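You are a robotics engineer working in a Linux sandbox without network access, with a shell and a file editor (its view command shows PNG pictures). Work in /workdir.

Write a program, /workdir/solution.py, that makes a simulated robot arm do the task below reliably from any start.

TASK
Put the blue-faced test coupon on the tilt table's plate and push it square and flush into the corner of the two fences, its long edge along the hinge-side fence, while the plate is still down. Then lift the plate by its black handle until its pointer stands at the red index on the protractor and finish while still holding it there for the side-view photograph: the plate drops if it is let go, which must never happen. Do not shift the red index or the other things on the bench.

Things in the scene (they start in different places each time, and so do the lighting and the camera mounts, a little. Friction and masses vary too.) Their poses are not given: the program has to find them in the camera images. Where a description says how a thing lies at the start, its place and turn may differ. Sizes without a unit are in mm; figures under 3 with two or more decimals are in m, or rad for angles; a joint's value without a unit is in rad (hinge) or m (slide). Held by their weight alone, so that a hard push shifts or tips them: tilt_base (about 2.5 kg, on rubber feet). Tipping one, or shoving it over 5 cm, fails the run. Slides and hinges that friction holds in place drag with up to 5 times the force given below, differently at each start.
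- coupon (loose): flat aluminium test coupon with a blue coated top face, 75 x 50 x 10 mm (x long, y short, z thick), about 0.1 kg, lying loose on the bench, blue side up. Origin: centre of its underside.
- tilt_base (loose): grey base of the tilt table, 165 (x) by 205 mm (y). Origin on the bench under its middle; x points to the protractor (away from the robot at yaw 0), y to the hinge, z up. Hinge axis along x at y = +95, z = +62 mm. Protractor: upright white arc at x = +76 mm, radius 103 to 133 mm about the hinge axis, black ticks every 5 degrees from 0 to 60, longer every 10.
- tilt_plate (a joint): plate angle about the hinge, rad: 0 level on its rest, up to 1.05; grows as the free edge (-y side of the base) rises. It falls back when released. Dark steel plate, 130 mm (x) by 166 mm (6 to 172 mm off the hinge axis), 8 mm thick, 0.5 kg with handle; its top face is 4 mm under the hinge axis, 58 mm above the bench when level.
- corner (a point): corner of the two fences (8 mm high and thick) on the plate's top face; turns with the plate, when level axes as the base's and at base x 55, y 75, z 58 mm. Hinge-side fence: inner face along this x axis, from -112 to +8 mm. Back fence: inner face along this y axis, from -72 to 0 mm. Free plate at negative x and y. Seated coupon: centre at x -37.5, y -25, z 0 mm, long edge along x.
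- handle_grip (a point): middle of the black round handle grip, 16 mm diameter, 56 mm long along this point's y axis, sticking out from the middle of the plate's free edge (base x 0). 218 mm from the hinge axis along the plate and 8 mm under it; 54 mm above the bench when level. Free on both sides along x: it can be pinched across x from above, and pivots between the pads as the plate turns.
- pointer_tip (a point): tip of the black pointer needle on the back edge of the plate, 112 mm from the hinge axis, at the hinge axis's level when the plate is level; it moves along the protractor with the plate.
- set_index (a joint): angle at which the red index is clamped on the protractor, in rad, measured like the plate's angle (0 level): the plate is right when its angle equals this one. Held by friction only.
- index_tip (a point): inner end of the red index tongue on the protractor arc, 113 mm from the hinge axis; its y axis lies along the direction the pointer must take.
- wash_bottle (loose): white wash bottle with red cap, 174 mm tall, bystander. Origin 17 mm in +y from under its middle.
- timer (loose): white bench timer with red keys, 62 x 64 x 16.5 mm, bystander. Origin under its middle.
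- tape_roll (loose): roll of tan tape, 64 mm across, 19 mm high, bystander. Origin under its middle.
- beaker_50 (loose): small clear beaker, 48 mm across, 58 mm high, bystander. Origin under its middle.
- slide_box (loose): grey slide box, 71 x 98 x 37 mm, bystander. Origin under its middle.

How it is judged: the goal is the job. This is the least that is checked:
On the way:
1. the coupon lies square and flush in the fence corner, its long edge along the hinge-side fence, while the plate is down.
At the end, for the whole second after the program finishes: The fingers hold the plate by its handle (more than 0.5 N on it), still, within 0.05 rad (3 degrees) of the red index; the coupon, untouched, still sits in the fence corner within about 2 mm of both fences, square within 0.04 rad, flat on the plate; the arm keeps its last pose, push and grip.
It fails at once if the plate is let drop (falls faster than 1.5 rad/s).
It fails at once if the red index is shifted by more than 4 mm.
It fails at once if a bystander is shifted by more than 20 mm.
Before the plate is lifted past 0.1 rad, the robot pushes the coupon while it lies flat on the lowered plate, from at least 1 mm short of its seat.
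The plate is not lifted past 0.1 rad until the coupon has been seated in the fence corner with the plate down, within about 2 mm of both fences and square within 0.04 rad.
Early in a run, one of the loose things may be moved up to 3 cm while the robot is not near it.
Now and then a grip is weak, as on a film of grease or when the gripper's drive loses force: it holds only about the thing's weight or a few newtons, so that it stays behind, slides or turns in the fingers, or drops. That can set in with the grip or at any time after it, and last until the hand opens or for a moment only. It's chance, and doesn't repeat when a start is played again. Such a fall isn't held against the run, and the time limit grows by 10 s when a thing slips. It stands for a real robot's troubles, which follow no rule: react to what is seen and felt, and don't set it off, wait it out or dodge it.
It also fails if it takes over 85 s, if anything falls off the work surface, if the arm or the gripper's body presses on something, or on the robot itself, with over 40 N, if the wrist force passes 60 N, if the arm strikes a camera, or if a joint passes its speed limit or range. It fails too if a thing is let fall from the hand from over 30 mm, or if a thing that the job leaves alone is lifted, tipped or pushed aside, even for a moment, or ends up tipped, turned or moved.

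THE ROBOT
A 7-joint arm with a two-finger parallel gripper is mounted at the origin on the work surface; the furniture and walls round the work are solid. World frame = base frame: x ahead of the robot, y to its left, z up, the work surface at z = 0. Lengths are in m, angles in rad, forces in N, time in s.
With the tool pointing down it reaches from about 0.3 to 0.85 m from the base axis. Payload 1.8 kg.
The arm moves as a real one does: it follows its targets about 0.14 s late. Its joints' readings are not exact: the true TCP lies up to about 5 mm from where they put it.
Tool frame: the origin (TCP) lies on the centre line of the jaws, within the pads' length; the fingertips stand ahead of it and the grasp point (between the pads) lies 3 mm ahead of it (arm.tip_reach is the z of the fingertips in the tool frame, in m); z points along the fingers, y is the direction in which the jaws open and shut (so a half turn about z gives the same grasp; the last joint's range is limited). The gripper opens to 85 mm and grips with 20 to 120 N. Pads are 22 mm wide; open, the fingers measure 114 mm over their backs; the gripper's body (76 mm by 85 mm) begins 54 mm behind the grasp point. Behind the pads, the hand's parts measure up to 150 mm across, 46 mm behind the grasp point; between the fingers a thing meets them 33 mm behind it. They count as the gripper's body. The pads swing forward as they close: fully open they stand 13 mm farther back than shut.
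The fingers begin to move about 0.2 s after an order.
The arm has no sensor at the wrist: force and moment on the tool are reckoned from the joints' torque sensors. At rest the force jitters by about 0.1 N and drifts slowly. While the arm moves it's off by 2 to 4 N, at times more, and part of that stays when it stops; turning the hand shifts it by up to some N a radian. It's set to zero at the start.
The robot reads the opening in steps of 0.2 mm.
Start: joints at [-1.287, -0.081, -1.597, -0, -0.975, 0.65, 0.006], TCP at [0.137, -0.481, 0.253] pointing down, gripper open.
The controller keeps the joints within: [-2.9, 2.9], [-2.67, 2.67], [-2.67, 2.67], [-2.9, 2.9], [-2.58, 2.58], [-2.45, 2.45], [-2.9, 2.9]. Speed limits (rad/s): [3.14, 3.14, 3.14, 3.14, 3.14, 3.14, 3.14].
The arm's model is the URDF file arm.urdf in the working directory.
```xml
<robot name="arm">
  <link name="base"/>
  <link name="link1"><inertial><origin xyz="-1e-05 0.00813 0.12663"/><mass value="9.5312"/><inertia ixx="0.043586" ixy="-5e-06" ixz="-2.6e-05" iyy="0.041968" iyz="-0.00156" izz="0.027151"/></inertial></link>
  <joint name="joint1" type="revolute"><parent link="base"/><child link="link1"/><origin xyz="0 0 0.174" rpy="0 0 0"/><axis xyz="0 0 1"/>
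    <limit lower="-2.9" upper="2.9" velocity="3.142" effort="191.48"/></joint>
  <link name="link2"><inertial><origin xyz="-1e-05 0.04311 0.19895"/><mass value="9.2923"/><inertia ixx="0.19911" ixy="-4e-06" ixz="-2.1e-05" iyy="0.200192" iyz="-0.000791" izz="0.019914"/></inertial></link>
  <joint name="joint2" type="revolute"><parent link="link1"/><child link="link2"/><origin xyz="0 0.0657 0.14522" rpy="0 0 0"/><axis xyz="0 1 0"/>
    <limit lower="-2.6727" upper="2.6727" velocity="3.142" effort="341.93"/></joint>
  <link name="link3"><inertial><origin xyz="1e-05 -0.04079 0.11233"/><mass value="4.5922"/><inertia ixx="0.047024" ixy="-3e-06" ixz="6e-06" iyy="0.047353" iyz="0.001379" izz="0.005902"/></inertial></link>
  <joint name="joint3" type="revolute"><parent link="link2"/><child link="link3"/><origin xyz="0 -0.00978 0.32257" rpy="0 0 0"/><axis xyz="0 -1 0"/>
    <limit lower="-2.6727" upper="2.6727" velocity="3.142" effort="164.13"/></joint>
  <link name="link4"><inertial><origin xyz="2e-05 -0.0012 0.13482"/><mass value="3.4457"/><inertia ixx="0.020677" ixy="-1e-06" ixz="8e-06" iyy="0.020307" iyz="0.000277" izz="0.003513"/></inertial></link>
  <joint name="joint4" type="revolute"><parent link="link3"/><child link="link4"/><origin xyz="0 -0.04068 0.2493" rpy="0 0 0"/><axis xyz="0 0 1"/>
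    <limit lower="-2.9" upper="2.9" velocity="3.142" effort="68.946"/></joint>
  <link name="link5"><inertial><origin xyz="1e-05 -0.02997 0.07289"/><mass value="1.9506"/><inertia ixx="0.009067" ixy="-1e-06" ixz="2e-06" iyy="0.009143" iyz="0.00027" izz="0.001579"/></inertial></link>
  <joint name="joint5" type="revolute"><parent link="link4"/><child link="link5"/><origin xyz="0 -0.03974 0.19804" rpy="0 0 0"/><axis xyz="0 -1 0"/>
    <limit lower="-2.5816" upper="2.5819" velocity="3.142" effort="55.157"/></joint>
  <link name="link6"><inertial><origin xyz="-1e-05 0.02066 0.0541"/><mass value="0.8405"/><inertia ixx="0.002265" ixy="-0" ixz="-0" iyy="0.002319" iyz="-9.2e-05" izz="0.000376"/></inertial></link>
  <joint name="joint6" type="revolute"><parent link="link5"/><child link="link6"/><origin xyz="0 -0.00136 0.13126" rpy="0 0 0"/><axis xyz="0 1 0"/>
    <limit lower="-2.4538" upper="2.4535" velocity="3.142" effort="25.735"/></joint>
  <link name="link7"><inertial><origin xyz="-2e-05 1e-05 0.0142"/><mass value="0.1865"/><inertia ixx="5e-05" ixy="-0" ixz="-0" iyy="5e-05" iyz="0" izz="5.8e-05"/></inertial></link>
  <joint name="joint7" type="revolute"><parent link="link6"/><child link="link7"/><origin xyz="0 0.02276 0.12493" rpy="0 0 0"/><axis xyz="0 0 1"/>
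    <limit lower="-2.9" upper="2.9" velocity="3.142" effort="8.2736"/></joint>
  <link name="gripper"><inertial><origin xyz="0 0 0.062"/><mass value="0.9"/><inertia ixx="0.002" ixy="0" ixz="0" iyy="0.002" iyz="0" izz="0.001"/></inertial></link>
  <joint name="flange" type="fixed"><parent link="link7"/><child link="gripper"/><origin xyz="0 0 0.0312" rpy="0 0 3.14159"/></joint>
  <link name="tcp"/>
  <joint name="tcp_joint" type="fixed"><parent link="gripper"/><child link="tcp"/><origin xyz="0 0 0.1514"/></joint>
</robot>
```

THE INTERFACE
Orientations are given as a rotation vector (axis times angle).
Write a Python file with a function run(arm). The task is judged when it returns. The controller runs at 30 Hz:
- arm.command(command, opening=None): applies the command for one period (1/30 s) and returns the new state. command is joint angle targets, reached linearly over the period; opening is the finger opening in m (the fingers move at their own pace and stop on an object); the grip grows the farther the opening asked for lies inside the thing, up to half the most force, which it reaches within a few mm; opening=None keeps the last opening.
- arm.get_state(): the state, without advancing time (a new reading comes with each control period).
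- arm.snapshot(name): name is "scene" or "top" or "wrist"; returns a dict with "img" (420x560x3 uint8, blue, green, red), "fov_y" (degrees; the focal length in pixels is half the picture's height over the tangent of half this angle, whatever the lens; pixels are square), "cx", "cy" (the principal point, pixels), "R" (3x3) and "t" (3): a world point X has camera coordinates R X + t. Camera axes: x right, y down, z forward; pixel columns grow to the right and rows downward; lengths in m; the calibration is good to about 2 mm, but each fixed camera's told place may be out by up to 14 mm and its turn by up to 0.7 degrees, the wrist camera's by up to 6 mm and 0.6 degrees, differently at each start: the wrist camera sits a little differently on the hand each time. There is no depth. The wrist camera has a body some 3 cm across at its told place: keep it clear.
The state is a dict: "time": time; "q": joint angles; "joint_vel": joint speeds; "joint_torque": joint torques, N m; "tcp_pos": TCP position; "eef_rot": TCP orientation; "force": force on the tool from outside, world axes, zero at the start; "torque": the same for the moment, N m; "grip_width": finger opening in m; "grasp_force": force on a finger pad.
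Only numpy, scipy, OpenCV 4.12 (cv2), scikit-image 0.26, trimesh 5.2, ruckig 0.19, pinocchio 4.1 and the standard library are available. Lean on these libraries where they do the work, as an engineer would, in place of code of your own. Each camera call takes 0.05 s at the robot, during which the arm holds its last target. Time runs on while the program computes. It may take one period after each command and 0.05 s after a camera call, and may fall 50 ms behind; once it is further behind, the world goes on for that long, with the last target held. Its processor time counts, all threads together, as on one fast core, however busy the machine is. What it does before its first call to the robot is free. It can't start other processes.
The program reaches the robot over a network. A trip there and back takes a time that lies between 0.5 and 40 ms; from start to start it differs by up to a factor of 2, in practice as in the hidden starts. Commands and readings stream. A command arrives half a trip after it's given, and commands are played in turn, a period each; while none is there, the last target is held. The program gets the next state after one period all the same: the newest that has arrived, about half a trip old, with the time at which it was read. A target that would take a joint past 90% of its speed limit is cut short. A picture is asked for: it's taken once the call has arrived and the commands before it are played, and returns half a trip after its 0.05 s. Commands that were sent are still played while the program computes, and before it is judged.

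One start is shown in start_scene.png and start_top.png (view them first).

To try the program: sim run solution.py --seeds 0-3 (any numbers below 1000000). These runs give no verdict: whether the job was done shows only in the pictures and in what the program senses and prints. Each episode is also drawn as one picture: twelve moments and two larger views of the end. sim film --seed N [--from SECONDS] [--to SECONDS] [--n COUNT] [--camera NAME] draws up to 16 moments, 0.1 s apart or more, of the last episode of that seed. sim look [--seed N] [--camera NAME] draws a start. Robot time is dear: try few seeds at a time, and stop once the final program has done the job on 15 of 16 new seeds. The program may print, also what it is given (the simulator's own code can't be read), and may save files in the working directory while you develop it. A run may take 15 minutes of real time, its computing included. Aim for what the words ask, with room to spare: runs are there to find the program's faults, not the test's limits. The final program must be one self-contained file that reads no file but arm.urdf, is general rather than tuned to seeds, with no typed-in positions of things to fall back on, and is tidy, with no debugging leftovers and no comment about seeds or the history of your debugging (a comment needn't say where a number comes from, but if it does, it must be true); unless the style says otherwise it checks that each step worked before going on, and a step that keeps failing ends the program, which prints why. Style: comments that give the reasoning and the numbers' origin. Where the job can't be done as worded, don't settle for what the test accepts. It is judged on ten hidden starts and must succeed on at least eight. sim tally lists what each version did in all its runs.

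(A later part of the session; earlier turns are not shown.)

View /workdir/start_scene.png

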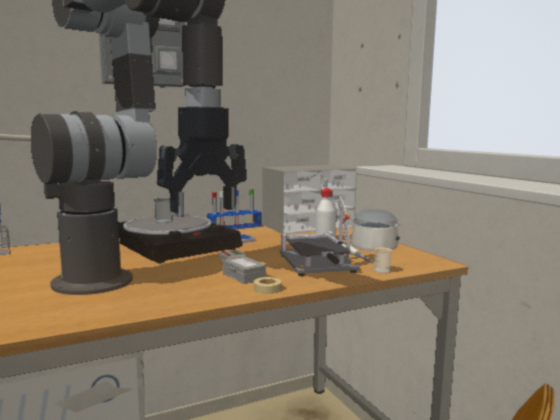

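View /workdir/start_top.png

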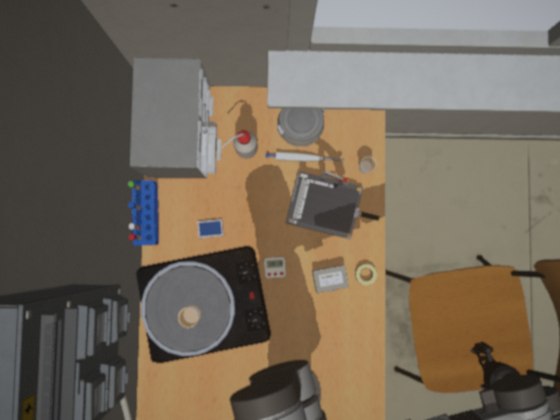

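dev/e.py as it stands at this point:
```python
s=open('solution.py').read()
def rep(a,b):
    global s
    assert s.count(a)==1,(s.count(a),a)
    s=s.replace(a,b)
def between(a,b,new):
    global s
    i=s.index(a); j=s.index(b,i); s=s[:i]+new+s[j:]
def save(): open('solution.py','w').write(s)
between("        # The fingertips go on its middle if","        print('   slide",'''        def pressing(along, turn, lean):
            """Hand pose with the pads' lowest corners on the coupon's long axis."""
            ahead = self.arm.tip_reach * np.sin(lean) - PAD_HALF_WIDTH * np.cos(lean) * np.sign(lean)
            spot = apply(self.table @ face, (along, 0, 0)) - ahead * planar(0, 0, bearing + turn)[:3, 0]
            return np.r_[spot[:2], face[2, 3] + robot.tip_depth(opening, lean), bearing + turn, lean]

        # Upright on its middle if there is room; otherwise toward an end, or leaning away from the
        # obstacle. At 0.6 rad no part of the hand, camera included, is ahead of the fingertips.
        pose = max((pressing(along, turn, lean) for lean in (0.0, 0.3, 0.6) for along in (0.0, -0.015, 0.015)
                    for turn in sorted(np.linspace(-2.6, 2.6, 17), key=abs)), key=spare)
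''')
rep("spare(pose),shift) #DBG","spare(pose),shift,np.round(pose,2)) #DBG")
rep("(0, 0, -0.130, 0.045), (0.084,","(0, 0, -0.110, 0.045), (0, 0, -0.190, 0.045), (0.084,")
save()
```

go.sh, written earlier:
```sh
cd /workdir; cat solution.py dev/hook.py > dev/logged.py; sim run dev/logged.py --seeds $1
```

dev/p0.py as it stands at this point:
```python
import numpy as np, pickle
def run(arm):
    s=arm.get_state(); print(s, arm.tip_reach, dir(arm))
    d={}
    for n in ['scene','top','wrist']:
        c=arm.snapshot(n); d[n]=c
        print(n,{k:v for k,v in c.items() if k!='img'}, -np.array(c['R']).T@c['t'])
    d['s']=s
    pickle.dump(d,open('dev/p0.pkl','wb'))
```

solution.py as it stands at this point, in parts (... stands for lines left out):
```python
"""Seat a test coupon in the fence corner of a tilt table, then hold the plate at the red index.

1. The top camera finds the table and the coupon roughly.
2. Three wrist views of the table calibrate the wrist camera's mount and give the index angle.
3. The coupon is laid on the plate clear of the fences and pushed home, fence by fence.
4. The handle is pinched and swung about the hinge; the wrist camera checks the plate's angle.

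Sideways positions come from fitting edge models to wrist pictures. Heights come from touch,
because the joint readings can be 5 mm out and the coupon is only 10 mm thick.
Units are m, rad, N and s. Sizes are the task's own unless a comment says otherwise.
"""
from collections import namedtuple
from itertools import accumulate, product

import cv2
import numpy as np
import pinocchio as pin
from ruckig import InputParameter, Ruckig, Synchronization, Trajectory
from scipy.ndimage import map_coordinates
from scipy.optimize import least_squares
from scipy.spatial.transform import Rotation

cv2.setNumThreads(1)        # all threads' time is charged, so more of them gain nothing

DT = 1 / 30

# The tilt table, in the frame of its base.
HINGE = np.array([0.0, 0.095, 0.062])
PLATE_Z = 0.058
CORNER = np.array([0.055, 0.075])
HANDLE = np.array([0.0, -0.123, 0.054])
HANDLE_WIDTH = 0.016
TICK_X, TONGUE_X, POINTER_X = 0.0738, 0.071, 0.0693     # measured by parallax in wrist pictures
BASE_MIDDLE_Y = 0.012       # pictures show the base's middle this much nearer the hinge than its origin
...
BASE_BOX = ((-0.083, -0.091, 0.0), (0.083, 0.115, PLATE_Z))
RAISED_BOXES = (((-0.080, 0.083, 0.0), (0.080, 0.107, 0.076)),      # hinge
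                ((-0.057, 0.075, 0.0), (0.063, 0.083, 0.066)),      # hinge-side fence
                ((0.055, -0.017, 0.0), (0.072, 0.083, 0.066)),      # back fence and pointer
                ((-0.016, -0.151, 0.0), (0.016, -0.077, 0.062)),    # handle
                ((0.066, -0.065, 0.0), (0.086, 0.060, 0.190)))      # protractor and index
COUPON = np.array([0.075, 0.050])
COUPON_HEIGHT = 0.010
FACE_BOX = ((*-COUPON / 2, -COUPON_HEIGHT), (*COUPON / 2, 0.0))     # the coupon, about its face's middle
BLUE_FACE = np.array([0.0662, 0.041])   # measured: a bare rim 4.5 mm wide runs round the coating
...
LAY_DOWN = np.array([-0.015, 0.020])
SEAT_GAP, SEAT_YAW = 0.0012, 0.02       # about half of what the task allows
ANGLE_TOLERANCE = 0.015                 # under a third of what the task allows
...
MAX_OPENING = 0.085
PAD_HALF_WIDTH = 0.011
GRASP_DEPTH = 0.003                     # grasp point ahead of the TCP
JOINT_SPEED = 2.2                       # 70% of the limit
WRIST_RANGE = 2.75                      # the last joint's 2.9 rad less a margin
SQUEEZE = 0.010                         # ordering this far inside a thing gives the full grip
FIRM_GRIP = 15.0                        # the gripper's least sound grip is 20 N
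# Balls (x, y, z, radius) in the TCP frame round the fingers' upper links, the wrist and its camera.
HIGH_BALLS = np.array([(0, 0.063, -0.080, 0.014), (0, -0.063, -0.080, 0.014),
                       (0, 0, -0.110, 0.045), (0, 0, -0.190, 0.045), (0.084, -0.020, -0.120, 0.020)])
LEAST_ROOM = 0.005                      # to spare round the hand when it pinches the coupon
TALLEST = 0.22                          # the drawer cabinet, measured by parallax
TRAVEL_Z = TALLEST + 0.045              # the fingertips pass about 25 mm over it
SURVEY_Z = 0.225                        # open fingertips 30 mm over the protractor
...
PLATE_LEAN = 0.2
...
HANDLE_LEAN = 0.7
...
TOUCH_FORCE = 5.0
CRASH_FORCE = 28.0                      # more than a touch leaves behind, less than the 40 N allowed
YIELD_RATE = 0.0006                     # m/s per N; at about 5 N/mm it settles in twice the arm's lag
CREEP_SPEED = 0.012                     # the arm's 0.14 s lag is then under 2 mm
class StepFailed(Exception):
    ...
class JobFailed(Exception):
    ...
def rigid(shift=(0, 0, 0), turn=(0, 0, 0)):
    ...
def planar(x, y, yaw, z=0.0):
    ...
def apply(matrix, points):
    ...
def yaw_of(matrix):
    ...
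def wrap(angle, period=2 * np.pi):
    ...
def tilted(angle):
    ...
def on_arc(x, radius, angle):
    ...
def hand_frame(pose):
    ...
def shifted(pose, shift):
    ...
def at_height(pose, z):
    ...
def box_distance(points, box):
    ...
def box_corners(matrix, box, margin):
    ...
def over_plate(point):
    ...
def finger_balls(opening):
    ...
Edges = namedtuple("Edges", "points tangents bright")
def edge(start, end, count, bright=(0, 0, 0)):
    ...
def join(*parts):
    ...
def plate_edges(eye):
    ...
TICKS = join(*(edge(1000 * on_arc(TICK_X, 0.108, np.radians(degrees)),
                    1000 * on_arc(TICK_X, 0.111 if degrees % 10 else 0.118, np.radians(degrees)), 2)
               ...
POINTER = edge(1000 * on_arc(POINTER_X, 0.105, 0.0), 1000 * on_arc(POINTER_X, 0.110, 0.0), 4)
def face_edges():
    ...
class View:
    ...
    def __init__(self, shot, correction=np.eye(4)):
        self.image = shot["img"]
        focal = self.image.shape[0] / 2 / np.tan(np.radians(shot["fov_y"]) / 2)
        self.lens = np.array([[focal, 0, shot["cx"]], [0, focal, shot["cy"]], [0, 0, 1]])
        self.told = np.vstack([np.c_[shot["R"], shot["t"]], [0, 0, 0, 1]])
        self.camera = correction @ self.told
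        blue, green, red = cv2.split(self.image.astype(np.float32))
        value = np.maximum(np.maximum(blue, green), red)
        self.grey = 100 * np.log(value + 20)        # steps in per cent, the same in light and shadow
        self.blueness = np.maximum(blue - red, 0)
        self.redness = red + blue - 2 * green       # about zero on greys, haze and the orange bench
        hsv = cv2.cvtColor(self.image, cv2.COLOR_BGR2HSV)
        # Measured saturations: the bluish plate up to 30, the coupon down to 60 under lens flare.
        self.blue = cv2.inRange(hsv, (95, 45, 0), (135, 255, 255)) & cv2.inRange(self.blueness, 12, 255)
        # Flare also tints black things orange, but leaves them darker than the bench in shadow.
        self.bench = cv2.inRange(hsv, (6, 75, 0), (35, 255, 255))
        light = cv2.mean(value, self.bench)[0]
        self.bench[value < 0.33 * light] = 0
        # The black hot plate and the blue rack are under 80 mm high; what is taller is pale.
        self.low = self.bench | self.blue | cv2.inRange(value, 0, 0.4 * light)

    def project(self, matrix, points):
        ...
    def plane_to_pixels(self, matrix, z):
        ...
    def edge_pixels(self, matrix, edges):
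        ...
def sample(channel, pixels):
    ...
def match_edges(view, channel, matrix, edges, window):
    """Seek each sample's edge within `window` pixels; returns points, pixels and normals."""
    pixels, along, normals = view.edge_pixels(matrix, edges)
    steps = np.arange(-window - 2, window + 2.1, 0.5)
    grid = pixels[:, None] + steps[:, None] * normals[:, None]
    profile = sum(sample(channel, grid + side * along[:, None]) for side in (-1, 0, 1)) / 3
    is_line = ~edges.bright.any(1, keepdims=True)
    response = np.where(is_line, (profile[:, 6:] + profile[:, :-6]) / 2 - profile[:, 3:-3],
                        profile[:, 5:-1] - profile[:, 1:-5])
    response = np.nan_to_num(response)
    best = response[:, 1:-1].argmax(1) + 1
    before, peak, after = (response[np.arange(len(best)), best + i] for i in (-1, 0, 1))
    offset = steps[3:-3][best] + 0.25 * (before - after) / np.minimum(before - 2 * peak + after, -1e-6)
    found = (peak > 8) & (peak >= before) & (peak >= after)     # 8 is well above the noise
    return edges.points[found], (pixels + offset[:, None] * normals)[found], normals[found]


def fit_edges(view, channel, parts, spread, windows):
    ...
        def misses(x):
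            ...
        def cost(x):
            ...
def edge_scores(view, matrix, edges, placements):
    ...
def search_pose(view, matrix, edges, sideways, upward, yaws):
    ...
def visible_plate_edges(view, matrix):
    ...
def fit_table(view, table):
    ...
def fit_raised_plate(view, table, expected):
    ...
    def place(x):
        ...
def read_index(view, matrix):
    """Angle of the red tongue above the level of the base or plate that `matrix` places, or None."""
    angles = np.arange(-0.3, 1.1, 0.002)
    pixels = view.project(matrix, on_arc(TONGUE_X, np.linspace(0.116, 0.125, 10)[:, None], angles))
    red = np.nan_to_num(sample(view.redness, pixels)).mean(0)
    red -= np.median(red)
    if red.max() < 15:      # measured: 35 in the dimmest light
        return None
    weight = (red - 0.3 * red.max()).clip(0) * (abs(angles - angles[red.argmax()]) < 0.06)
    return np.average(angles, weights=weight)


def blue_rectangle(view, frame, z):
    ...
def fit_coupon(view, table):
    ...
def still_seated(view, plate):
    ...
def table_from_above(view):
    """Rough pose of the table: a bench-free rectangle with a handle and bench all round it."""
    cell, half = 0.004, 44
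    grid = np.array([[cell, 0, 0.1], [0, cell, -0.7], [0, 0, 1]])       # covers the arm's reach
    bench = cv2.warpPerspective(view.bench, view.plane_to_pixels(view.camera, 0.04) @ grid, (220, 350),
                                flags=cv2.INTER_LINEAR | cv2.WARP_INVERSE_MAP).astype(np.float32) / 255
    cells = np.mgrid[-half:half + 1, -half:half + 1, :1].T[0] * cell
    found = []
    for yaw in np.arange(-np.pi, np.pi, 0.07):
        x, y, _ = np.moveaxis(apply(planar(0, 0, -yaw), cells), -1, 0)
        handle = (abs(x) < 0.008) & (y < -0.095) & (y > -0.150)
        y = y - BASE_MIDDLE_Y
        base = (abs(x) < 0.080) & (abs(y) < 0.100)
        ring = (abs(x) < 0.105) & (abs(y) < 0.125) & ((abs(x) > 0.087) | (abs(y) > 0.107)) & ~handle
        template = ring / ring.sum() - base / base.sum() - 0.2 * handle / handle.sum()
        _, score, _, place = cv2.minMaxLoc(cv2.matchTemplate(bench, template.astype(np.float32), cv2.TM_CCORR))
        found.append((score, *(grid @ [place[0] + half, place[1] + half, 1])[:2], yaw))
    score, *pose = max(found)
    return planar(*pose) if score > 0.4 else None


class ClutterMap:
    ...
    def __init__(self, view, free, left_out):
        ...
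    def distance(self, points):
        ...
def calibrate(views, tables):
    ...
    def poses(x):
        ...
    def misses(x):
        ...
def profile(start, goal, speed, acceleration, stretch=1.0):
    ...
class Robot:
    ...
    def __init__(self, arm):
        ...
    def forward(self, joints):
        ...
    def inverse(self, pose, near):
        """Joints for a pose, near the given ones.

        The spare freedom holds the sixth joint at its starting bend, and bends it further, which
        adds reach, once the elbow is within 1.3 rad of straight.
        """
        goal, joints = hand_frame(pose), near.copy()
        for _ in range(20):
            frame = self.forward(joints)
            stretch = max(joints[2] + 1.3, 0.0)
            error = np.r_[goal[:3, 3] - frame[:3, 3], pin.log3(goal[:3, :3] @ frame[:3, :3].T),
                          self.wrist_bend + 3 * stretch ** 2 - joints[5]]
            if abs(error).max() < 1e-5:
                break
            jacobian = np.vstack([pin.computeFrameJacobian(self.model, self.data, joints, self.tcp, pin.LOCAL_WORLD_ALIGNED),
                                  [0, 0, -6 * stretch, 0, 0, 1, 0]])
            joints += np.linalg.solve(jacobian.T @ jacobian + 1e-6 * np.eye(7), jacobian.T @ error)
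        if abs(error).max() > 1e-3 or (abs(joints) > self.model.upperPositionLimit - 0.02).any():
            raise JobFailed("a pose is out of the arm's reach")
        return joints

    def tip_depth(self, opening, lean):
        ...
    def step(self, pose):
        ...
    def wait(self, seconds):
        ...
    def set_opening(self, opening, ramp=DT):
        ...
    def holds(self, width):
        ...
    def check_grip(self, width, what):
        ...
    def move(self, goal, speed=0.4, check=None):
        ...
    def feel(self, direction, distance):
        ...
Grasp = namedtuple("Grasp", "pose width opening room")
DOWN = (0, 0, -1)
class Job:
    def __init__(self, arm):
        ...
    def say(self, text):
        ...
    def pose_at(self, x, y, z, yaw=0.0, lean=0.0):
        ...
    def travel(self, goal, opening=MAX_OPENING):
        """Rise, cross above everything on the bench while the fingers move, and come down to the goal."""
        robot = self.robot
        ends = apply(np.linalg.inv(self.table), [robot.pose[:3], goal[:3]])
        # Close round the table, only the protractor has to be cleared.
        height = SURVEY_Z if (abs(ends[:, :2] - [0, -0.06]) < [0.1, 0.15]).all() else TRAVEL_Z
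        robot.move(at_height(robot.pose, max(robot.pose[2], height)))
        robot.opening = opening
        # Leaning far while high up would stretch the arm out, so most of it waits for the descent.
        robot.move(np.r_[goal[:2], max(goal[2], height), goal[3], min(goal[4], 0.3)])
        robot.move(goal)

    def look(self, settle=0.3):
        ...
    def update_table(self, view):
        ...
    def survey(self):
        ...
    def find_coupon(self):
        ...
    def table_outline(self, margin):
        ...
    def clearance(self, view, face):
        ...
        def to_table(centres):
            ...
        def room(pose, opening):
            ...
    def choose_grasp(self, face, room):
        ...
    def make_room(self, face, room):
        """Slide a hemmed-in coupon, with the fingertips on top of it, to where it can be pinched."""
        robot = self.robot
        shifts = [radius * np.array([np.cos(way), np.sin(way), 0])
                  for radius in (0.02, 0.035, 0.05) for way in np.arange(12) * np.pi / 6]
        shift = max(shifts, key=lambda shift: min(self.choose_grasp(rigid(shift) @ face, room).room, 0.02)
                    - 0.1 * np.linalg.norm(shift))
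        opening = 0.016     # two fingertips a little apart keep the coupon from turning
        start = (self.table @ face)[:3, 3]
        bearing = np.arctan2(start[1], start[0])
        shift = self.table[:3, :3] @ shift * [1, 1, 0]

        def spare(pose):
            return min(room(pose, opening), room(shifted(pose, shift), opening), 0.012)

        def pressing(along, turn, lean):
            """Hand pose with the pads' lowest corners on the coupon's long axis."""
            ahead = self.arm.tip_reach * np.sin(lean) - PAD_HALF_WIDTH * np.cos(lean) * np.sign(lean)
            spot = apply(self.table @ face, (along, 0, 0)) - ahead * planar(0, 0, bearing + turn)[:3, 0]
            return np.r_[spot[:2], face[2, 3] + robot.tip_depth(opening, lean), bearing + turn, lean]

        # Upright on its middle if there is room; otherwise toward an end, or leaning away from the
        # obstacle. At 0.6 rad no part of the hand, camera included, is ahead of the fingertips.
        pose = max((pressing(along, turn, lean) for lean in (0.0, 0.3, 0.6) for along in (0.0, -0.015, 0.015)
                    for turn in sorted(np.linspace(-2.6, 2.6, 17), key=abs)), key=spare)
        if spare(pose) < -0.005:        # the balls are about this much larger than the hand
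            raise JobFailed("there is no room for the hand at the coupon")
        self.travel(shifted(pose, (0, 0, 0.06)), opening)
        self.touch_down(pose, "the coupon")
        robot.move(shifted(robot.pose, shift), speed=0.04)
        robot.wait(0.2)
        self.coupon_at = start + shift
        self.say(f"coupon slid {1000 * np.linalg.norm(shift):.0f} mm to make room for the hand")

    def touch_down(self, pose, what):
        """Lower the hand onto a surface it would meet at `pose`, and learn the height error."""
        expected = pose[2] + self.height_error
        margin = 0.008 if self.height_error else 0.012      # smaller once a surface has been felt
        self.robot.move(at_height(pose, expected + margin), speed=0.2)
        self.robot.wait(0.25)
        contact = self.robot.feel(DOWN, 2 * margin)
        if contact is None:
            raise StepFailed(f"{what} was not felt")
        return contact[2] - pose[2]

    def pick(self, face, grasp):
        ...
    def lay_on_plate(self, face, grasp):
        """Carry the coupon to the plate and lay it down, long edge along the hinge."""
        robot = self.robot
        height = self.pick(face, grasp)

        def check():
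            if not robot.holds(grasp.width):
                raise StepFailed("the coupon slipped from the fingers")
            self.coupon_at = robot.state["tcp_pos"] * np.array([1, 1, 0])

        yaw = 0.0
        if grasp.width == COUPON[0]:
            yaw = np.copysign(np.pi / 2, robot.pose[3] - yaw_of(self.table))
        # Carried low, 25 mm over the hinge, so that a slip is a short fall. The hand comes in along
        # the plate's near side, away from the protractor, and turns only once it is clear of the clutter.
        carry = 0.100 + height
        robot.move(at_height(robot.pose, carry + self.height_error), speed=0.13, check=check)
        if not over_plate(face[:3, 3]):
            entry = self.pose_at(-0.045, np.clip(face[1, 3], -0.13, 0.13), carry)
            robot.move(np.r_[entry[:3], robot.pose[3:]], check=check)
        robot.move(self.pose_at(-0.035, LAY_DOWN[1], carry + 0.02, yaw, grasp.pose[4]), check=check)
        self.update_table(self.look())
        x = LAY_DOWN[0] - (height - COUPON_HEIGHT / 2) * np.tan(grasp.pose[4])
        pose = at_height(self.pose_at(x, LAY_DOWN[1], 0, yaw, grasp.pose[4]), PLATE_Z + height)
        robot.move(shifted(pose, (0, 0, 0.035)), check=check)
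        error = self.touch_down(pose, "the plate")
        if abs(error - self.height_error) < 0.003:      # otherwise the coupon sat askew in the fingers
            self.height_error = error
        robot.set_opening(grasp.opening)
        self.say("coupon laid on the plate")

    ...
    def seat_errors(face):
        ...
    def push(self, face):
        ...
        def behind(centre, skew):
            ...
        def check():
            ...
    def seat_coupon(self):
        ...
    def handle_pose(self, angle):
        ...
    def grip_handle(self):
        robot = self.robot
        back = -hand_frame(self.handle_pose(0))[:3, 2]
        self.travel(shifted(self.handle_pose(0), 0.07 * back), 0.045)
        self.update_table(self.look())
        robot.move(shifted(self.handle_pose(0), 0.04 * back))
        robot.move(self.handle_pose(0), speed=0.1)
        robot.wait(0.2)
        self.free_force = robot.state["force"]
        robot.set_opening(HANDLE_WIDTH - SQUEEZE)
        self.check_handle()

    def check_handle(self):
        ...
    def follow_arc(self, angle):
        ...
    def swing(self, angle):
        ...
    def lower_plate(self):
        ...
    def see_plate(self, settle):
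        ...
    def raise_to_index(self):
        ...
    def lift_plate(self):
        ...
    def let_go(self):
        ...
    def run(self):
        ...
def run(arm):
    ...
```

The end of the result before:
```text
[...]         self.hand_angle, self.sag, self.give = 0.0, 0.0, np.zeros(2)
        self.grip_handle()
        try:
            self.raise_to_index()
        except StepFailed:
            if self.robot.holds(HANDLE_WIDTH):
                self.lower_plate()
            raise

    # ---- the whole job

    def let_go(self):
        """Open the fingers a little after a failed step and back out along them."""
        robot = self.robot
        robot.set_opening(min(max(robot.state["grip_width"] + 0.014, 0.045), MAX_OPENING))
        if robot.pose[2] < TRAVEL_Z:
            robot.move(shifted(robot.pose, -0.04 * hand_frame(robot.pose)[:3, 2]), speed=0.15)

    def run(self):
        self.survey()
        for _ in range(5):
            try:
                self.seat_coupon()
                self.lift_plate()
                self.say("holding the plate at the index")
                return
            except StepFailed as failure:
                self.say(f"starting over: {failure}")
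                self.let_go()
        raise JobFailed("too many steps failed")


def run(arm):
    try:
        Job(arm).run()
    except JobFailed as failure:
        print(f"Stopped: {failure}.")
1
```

```bash
cd /workdir; cat dev/ed.py - > dev/e.py <<'E'
rep("from scipy.spatial.transform import Rotation\n","")
rep("from itertools import","from contextlib import suppress\nfrom itertools import")
rep('''        self.update_table(self.look())
        x = LAY_DOWN''','''        with suppress(StepFailed):      # the coupon may hide too much; the earlier fit then stands
            self.update_table(self.look())
        x = LAY_DOWN''')
rep('''        robot = self.robot
        robot.set_opening(min(max(''','''        robot = self.robot
        if any(map(robot.holds, COUPON)) and robot.state["grasp_force"] > FIRM_GRIP:
            robot.feel(DOWN, robot.pose[2])     # the coupon is set down, not dropped
        robot.set_opening(min(max(''')
rep('''        shift = max(shifts, key''','''        if over_plate(face[:3, 3]):
            shifts = [np.r_[LAY_DOWN - face[:2, 3], 0]]
        shift = max(shifts, key''')
rep("# The black hot plate and the blue rack are under 80 mm high; what is taller is pale.","# The hand's upper parts pass over the black hot plate and the blue rack; taller things are pale.")
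rep("# measured: 35 in the dimmest light","# the tongue gives about 40 in dim, hazy pictures")
rep("# the balls are about this much larger than the hand","# the balls are drawn generously, and the descent is guarded")
rep("# Balls (x, y, z, radius) in the TCP frame round the fingers' upper links, the wrist and its camera.","# Balls (x, y, z, radius) in the TCP frame round the fingers' upper links, the body, the wrist\n# (its size estimated) and, at its told place, the camera.")
rep('''            jacobian = np.vstack([pin.computeFrameJacobian(self.model, self.data, joints, self.tcp, pin.LOCAL_WORLD_ALIGNED),
                                  [0, 0, -6 * stretch, 0, 0, 1, 0]])''','''            jacobian = pin.computeFrameJacobian(self.model, self.data, joints, self.tcp, pin.LOCAL_WORLD_ALIGNED)
            jacobian = np.vstack([jacobian, [0, 0, -6 * stretch, 0, 0, 1, 0]])''')
rep("""    profile = sum(sample(""","""    across = sum(sample(""")
rep("""(profile[:, 6:] + profile[:, :-6]) / 2 - profile[:, 3:-3],
                        profile[:, 5:-1] - profile[:, 1:-5])""","""(across[:, 6:] + across[:, :-6]) / 2 - across[:, 3:-3],
                        across[:, 5:-1] - across[:, 1:-5])""")
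rep("would meet at `pose`, and learn the height error.","would nominally meet at `pose`; returns how much higher it was.")
rep("    return planar(*pose) if score > 0.4 else None","    return planar(*pose) if score > 0.4 else None       # a clean match scores about 0.9")
rep("3. The coupon is laid on the plate clear of the fences and pushed home, fence by fence.","3. The coupon is pinched (slid clear of the clutter first, if need be), laid on the plate short of\n   the fences and pushed home, fence by fence.")
rep("""4. The handle is pinched and swung about the hinge; the wrist camera checks the plate's angle.
""","""4. The handle is pinched and swung about the hinge; the wrist camera checks the plate's angle.
After a slip or another failed step the job is taken up again from a fresh look at the coupon.
""")
save()
E
python dev/e.py; for s in $(seq 100 135); do sim look --seed $s --camera top; done > dev/looks.txt; cat > dev/t11.py <<'E'
import sys; sys.path.insert(0,'.')
from solution import *
import pickle
c=pickle.load(open('dev/p0.pkl','rb'))['top']; ims=[]
for l in open('dev/looks.txt'):
    c['img']=cv2.imread(l.split()[-1]); v=View(c); T=table_from_above(v); F=blue_rectangle(v,np.eye(4),.01); im=c['img'].copy()
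    h=cv2.cvtColor(im,cv2.COLOR_BGR2HSV)[330:345,300:360].reshape(-1,3)
    print(None if T is None else np.round([*T[:2,3],yaw_of(T)],2),None if F is None else np.round(F[:2,3],2),np.median(h,0))
    if T is not None: cv2.polylines(im,[v.project(v.camera@T,[(-.065,.075,.058),(.065,.075,.058),(.065,-.077,.058),(0,-.15,.058),(-.065,-.077,.058)]).astype(np.int32)],True,(0,255,0))
    if F is not None: cv2.circle(im,tuple(v.project(v.camera@F,np.zeros(3)).astype(int)),3,(0,0,255),-1)
    ims.append(im[90:320,130:420])
cv2.imwrite('m.png',np.vstack([np.hstack(ims[i:i+6]) for i in range(0,36,6)]))
E
python dev/t11.py
```

View /workdir/m.png

```text
[ 0.52 -0.07 -0.27] [0.48 0.27] [ 15. 129. 150.]
[ 0.51 -0.11  0.01] [0.47 0.28] [ 15. 125. 153.]
[ 0.55 -0.12 -0.13] [0.59 0.16] [ 15. 121. 150.]
[ 0.43 -0.1   0.15] [0.51 0.21] [ 16. 121. 173.]
[ 0.53 -0.06 -0.2 ] [0.49 0.22] [ 16. 121. 155.]
[ 0.52 -0.02  0.01] [0.47 0.25] [ 16. 125. 147.]
[ 0.49 -0.04 -0.06] [0.5  0.31] [ 16.  125.   98.5]
[ 0.44 -0.06  0.08] [0.57 0.17] [ 17. 117. 150.]
[ 0.53  0.05 -0.13] [0.52 0.3 ] [ 16. 124.  72.]
[ 0.52 -0.08 -0.13] [0.47 0.15] [ 15. 123. 151.]
[ 0.52  0.03 -0.06] [0.48 0.29] [ 16. 128. 135.]
[ 0.44 -0.06  0.08] [0.43 0.25] [ 15. 130. 147.]
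[ 0.49 -0.   -0.27] [0.49 0.17] [ 15. 128. 108.]
[ 0.51 -0.14  0.01] [0.51 0.24] [ 15. 122. 153.]
[ 0.52 -0.04  0.08] [0.56 0.17] [ 19. 114. 159.]
[ 0.47 -0.03  0.15] [0.52 0.32] [ 17. 115. 161.]
[ 0.49 -0.01  0.15] [0.46 0.26] [ 17. 123. 166.]
[ 0.46 -0.06 -0.13] [0.48 0.14] [ 16. 123. 154.]
[ 0.53  0.12 -0.2 ] [0.5  0.31] [ 15. 128.  73.]
[ 0.45 -0.04 -0.2 ] [0.52 0.13] [ 16. 119. 154.]
[ 0.54 -0.08  0.08] [0.49 0.19] [ 17. 117. 172.]
[0.54 0.04 0.01] [0.5  0.36] [ 16. 121.  81.]
[ 0.54 -0.06 -0.13] [0.51 0.25] [ 15. 127.  85.]
[ 0.55 -0.02 -0.2 ] [0.57 0.23] [ 15. 127. 132.]
[ 0.5  -0.05  0.08] [0.5  0.33] [ 15. 124. 163.]
[ 0.55 -0.07 -0.2 ] [0.53 0.21] [ 16. 129. 159.]
[ 0.55 -0.01  0.22] [0.45 0.3 ] [ 15. 128.  90.]
[ 0.53 -0.1   0.15] [0.54 0.34] [ 16. 122.  88.]
[ 0.53 -0.03 -0.06] [0.57 0.18] [ 16. 120. 162.]
[ 0.5  -0.1   0.15] [0.53 0.27] [ 15. 128. 137.]
[ 0.57  0.06 -0.06] [0.5  0.25] [ 16. 124.  79.]
[ 0.52 -0.06 -0.2 ] [0.56 0.2 ] [ 15. 128. 148.]
[ 0.54 -0.03  0.15] [0.62 0.17] [ 15. 130. 167.]
[ 0.5  -0.04  0.01] [0.53 0.18] [ 15. 129. 108.]
[ 0.54 -0.09  0.08] [0.48 0.22] [ 15. 130. 170.]
[ 0.51 -0.08  0.15] [0.52 0.14] [ 15. 135.  87.]
```

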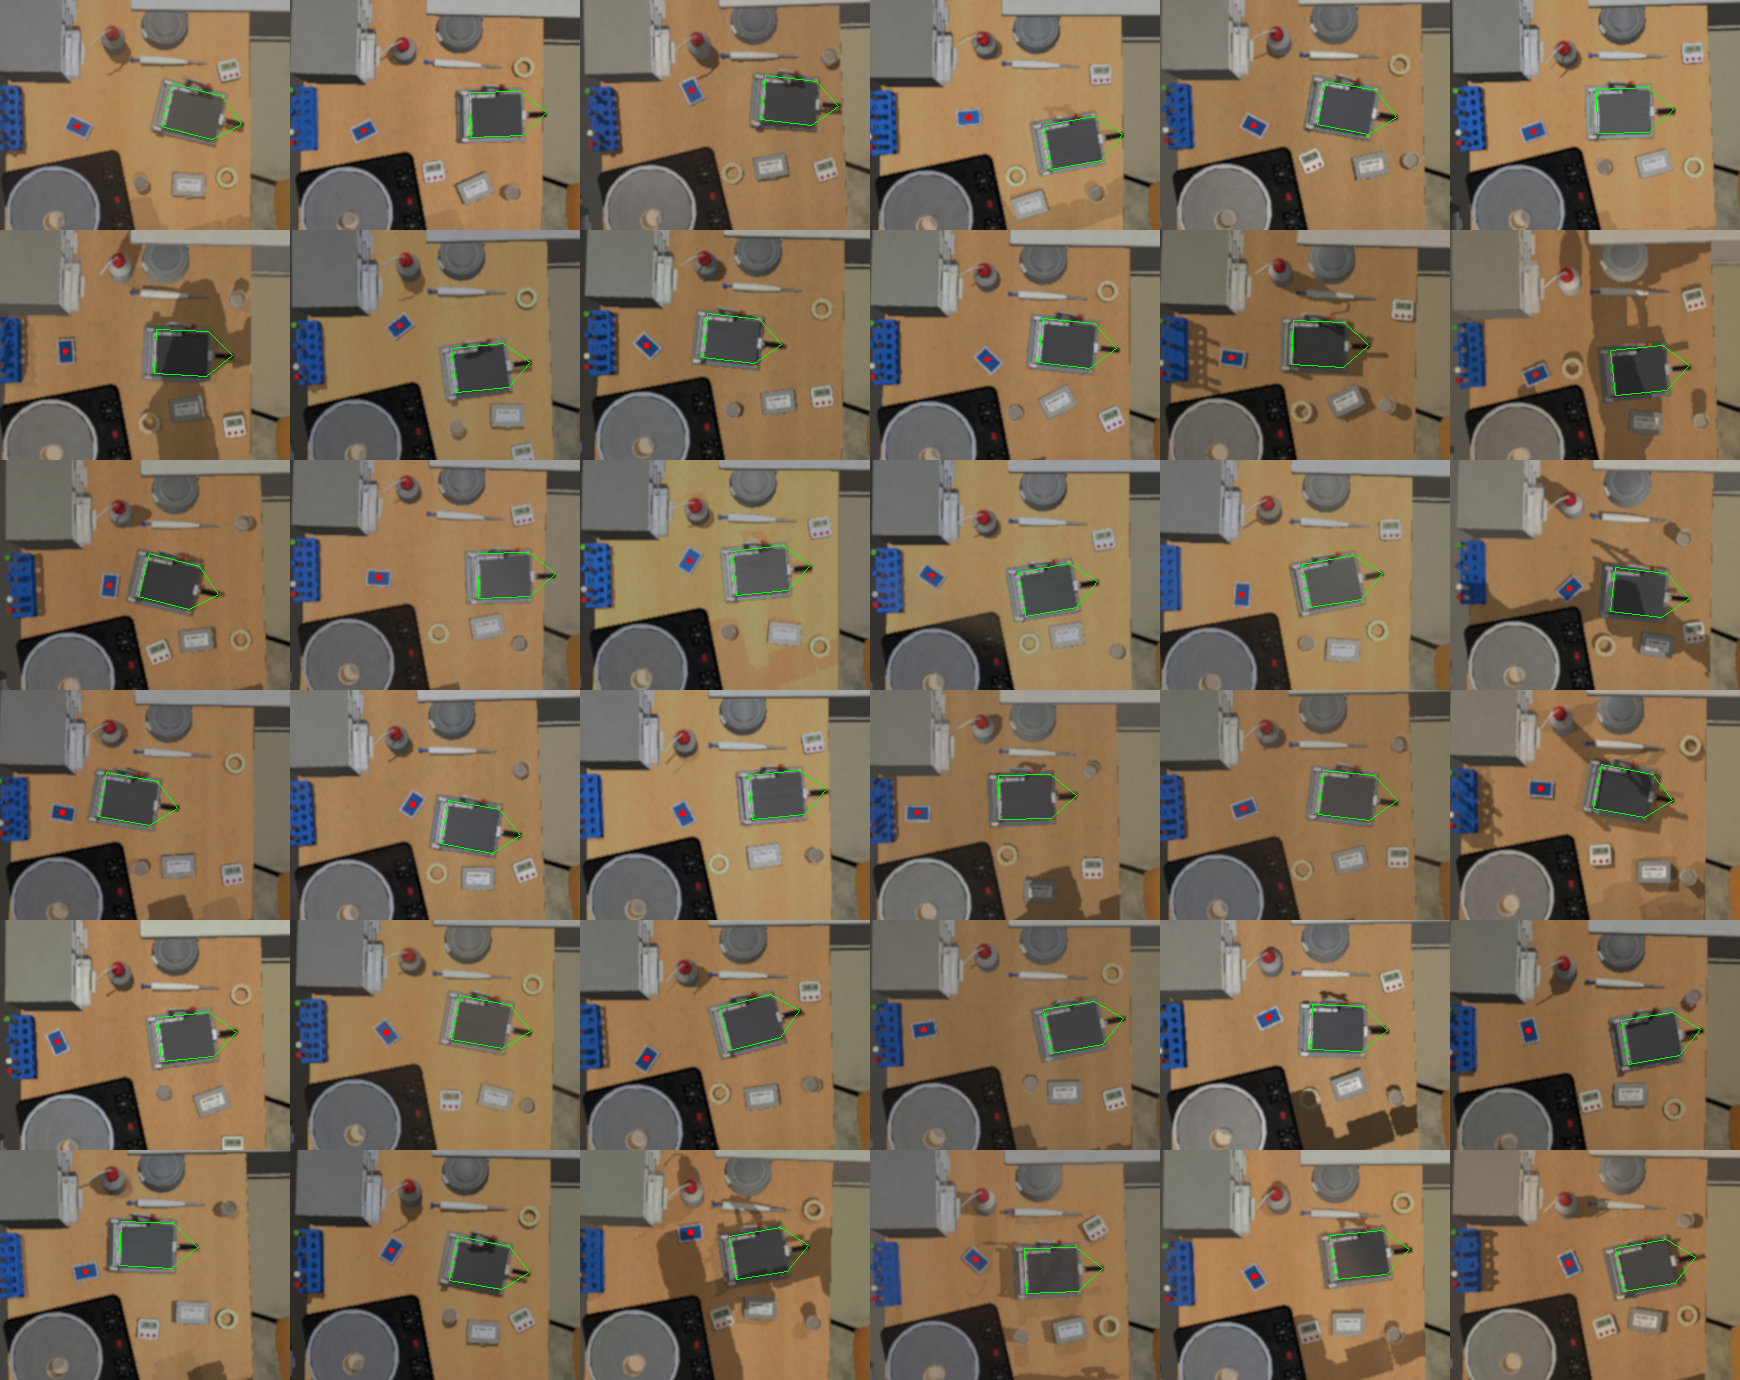

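```bash
cd /workdir; for s in 111 117 132; do bash dev/go.sh $s | grep -v "^1 run"; done
```

```text
seed 111: stopped at 9.77 s: the arm or the gripper's body pressed on something with over 40 N (arm forearm on socket_box_c77) (9.77 s, 0.49 s of it while the program computed)
  peaks (forces smoothed over 0.04 s; joint_speed as a share of its limit): {'wrist_N': 5.53, 'joint_speed': 0.7}
  printed:
      5.6 s  index at 0.477 rad (views: [0.473 0.477 0.477]); views agree to 0.6 mm
seed 111 drawn, picture: /workdir/pics/film_30_111.png
seed 117: ran (55.06 s, 0.74 s of it while the program computed)
  peaks (forces smoothed over 0.04 s; joint_speed as a share of its limit): {'wrist_N': 18.32, 'joint_speed': 0.7}
  printed:
      5.6 s  index at 0.453 rad (views: [0.454 0.452 0.453]); views agree to 0.2 mm
     14.9 s  coupon slid 35 mm to make room for the hand
     31.7 s  coupon laid on the plate
     33.8 s  coupon's gaps [31.1 28.9] mm, -0.006 rad off square
     43.4 s  coupon's gaps [-0.3  0.5] mm, 0.000 rad off square
     50.0 s  +0.378 rad to the index; the handle has moved 0.0 mm in the fingers
     51.7 s  +0.080 rad to the index; the handle has moved 0.8 mm in the fingers
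     52.9 s  +0.003 rad to the index; the handle has moved 0.8 mm in the fingers
     53.7 s  +0.000 rad to the index; the handle has moved 1.1 mm in the fingers
     53.7 s  holding the plate at the index
    dev/run_4529.pkl corr [-0.  -2.5  3.8] tab [ 4.849e-01 -5.760e-02  4.000e-04] -0.071 herr 4.0
seed 117 drawn, picture: /workdir/pics/film_31_117.png
seed 132: ran (52.78 s, 0.33 s of it while the program computed)
  peaks (forces smoothed over 0.04 s; joint_speed as a share of its limit): {'wrist_N': 9.32, 'joint_speed': 0.68}
  printed:
      5.6 s  index at 0.744 rad (views: [0.737 0.745 0.744]); views agree to 0.3 mm
     13.5 s  coupon slid 35 mm to make room for the hand
     28.0 s  coupon laid on the plate
     30.1 s  coupon's gaps [31.8 30.3] mm, -0.004 rad off square
     39.7 s  coupon's gaps [-0.3  0.2] mm, 0.002 rad off square
     46.0 s  +0.668 rad to the index; the handle has moved 0.0 mm in the fingers
     47.8 s  +0.366 rad to the index; the handle has moved 0.6 mm in the fingers
     49.5 s  +0.071 rad to the index; the handle has moved 1.5 mm in the fingers
     50.7 s  -0.003 rad to the index; the handle has moved 1.2 mm in the fingers
     51.4 s  -0.003 rad to the index; the handle has moved 1.1 mm in the fingers
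     51.4 s  holding the plate at the index
    dev/run_7439.pkl corr [ 1.1  0.8 -1.9] tab [ 0.5691 -0.0565  0.0013] 0.194 herr 3.6
seed 132 drawn, picture: /workdir/pics/film_32_132.png
```

View /workdir/pics/film_30_111.png

```bash
cd /workdir; sim film --seed 111 --from 8.6 --to 9.8 --n 4 --camera scene
```

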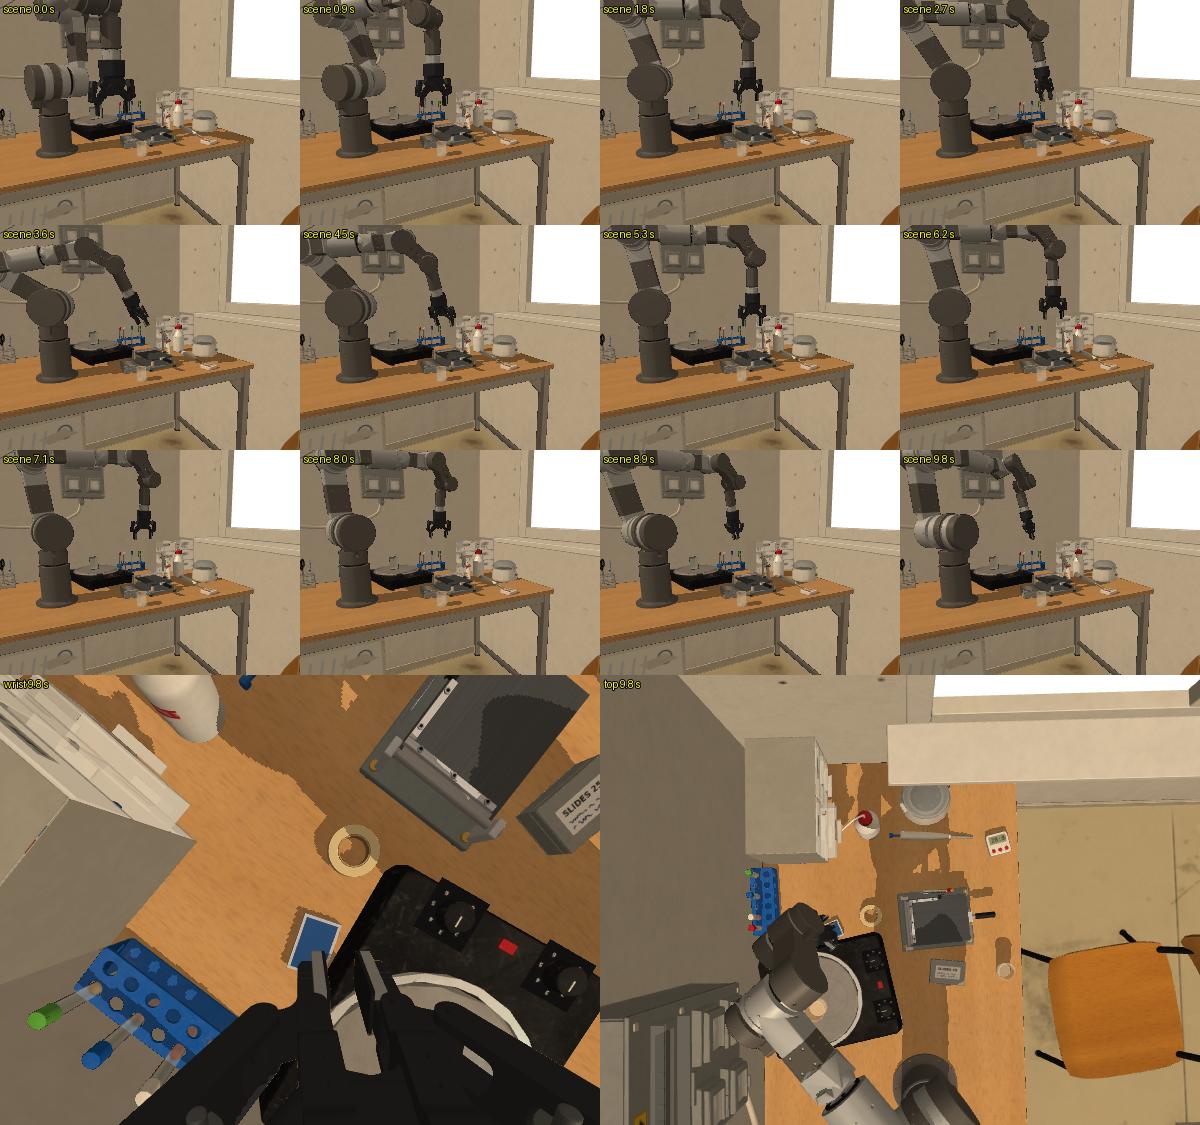

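```text
picture: /workdir/pics/part_0_111.png
```

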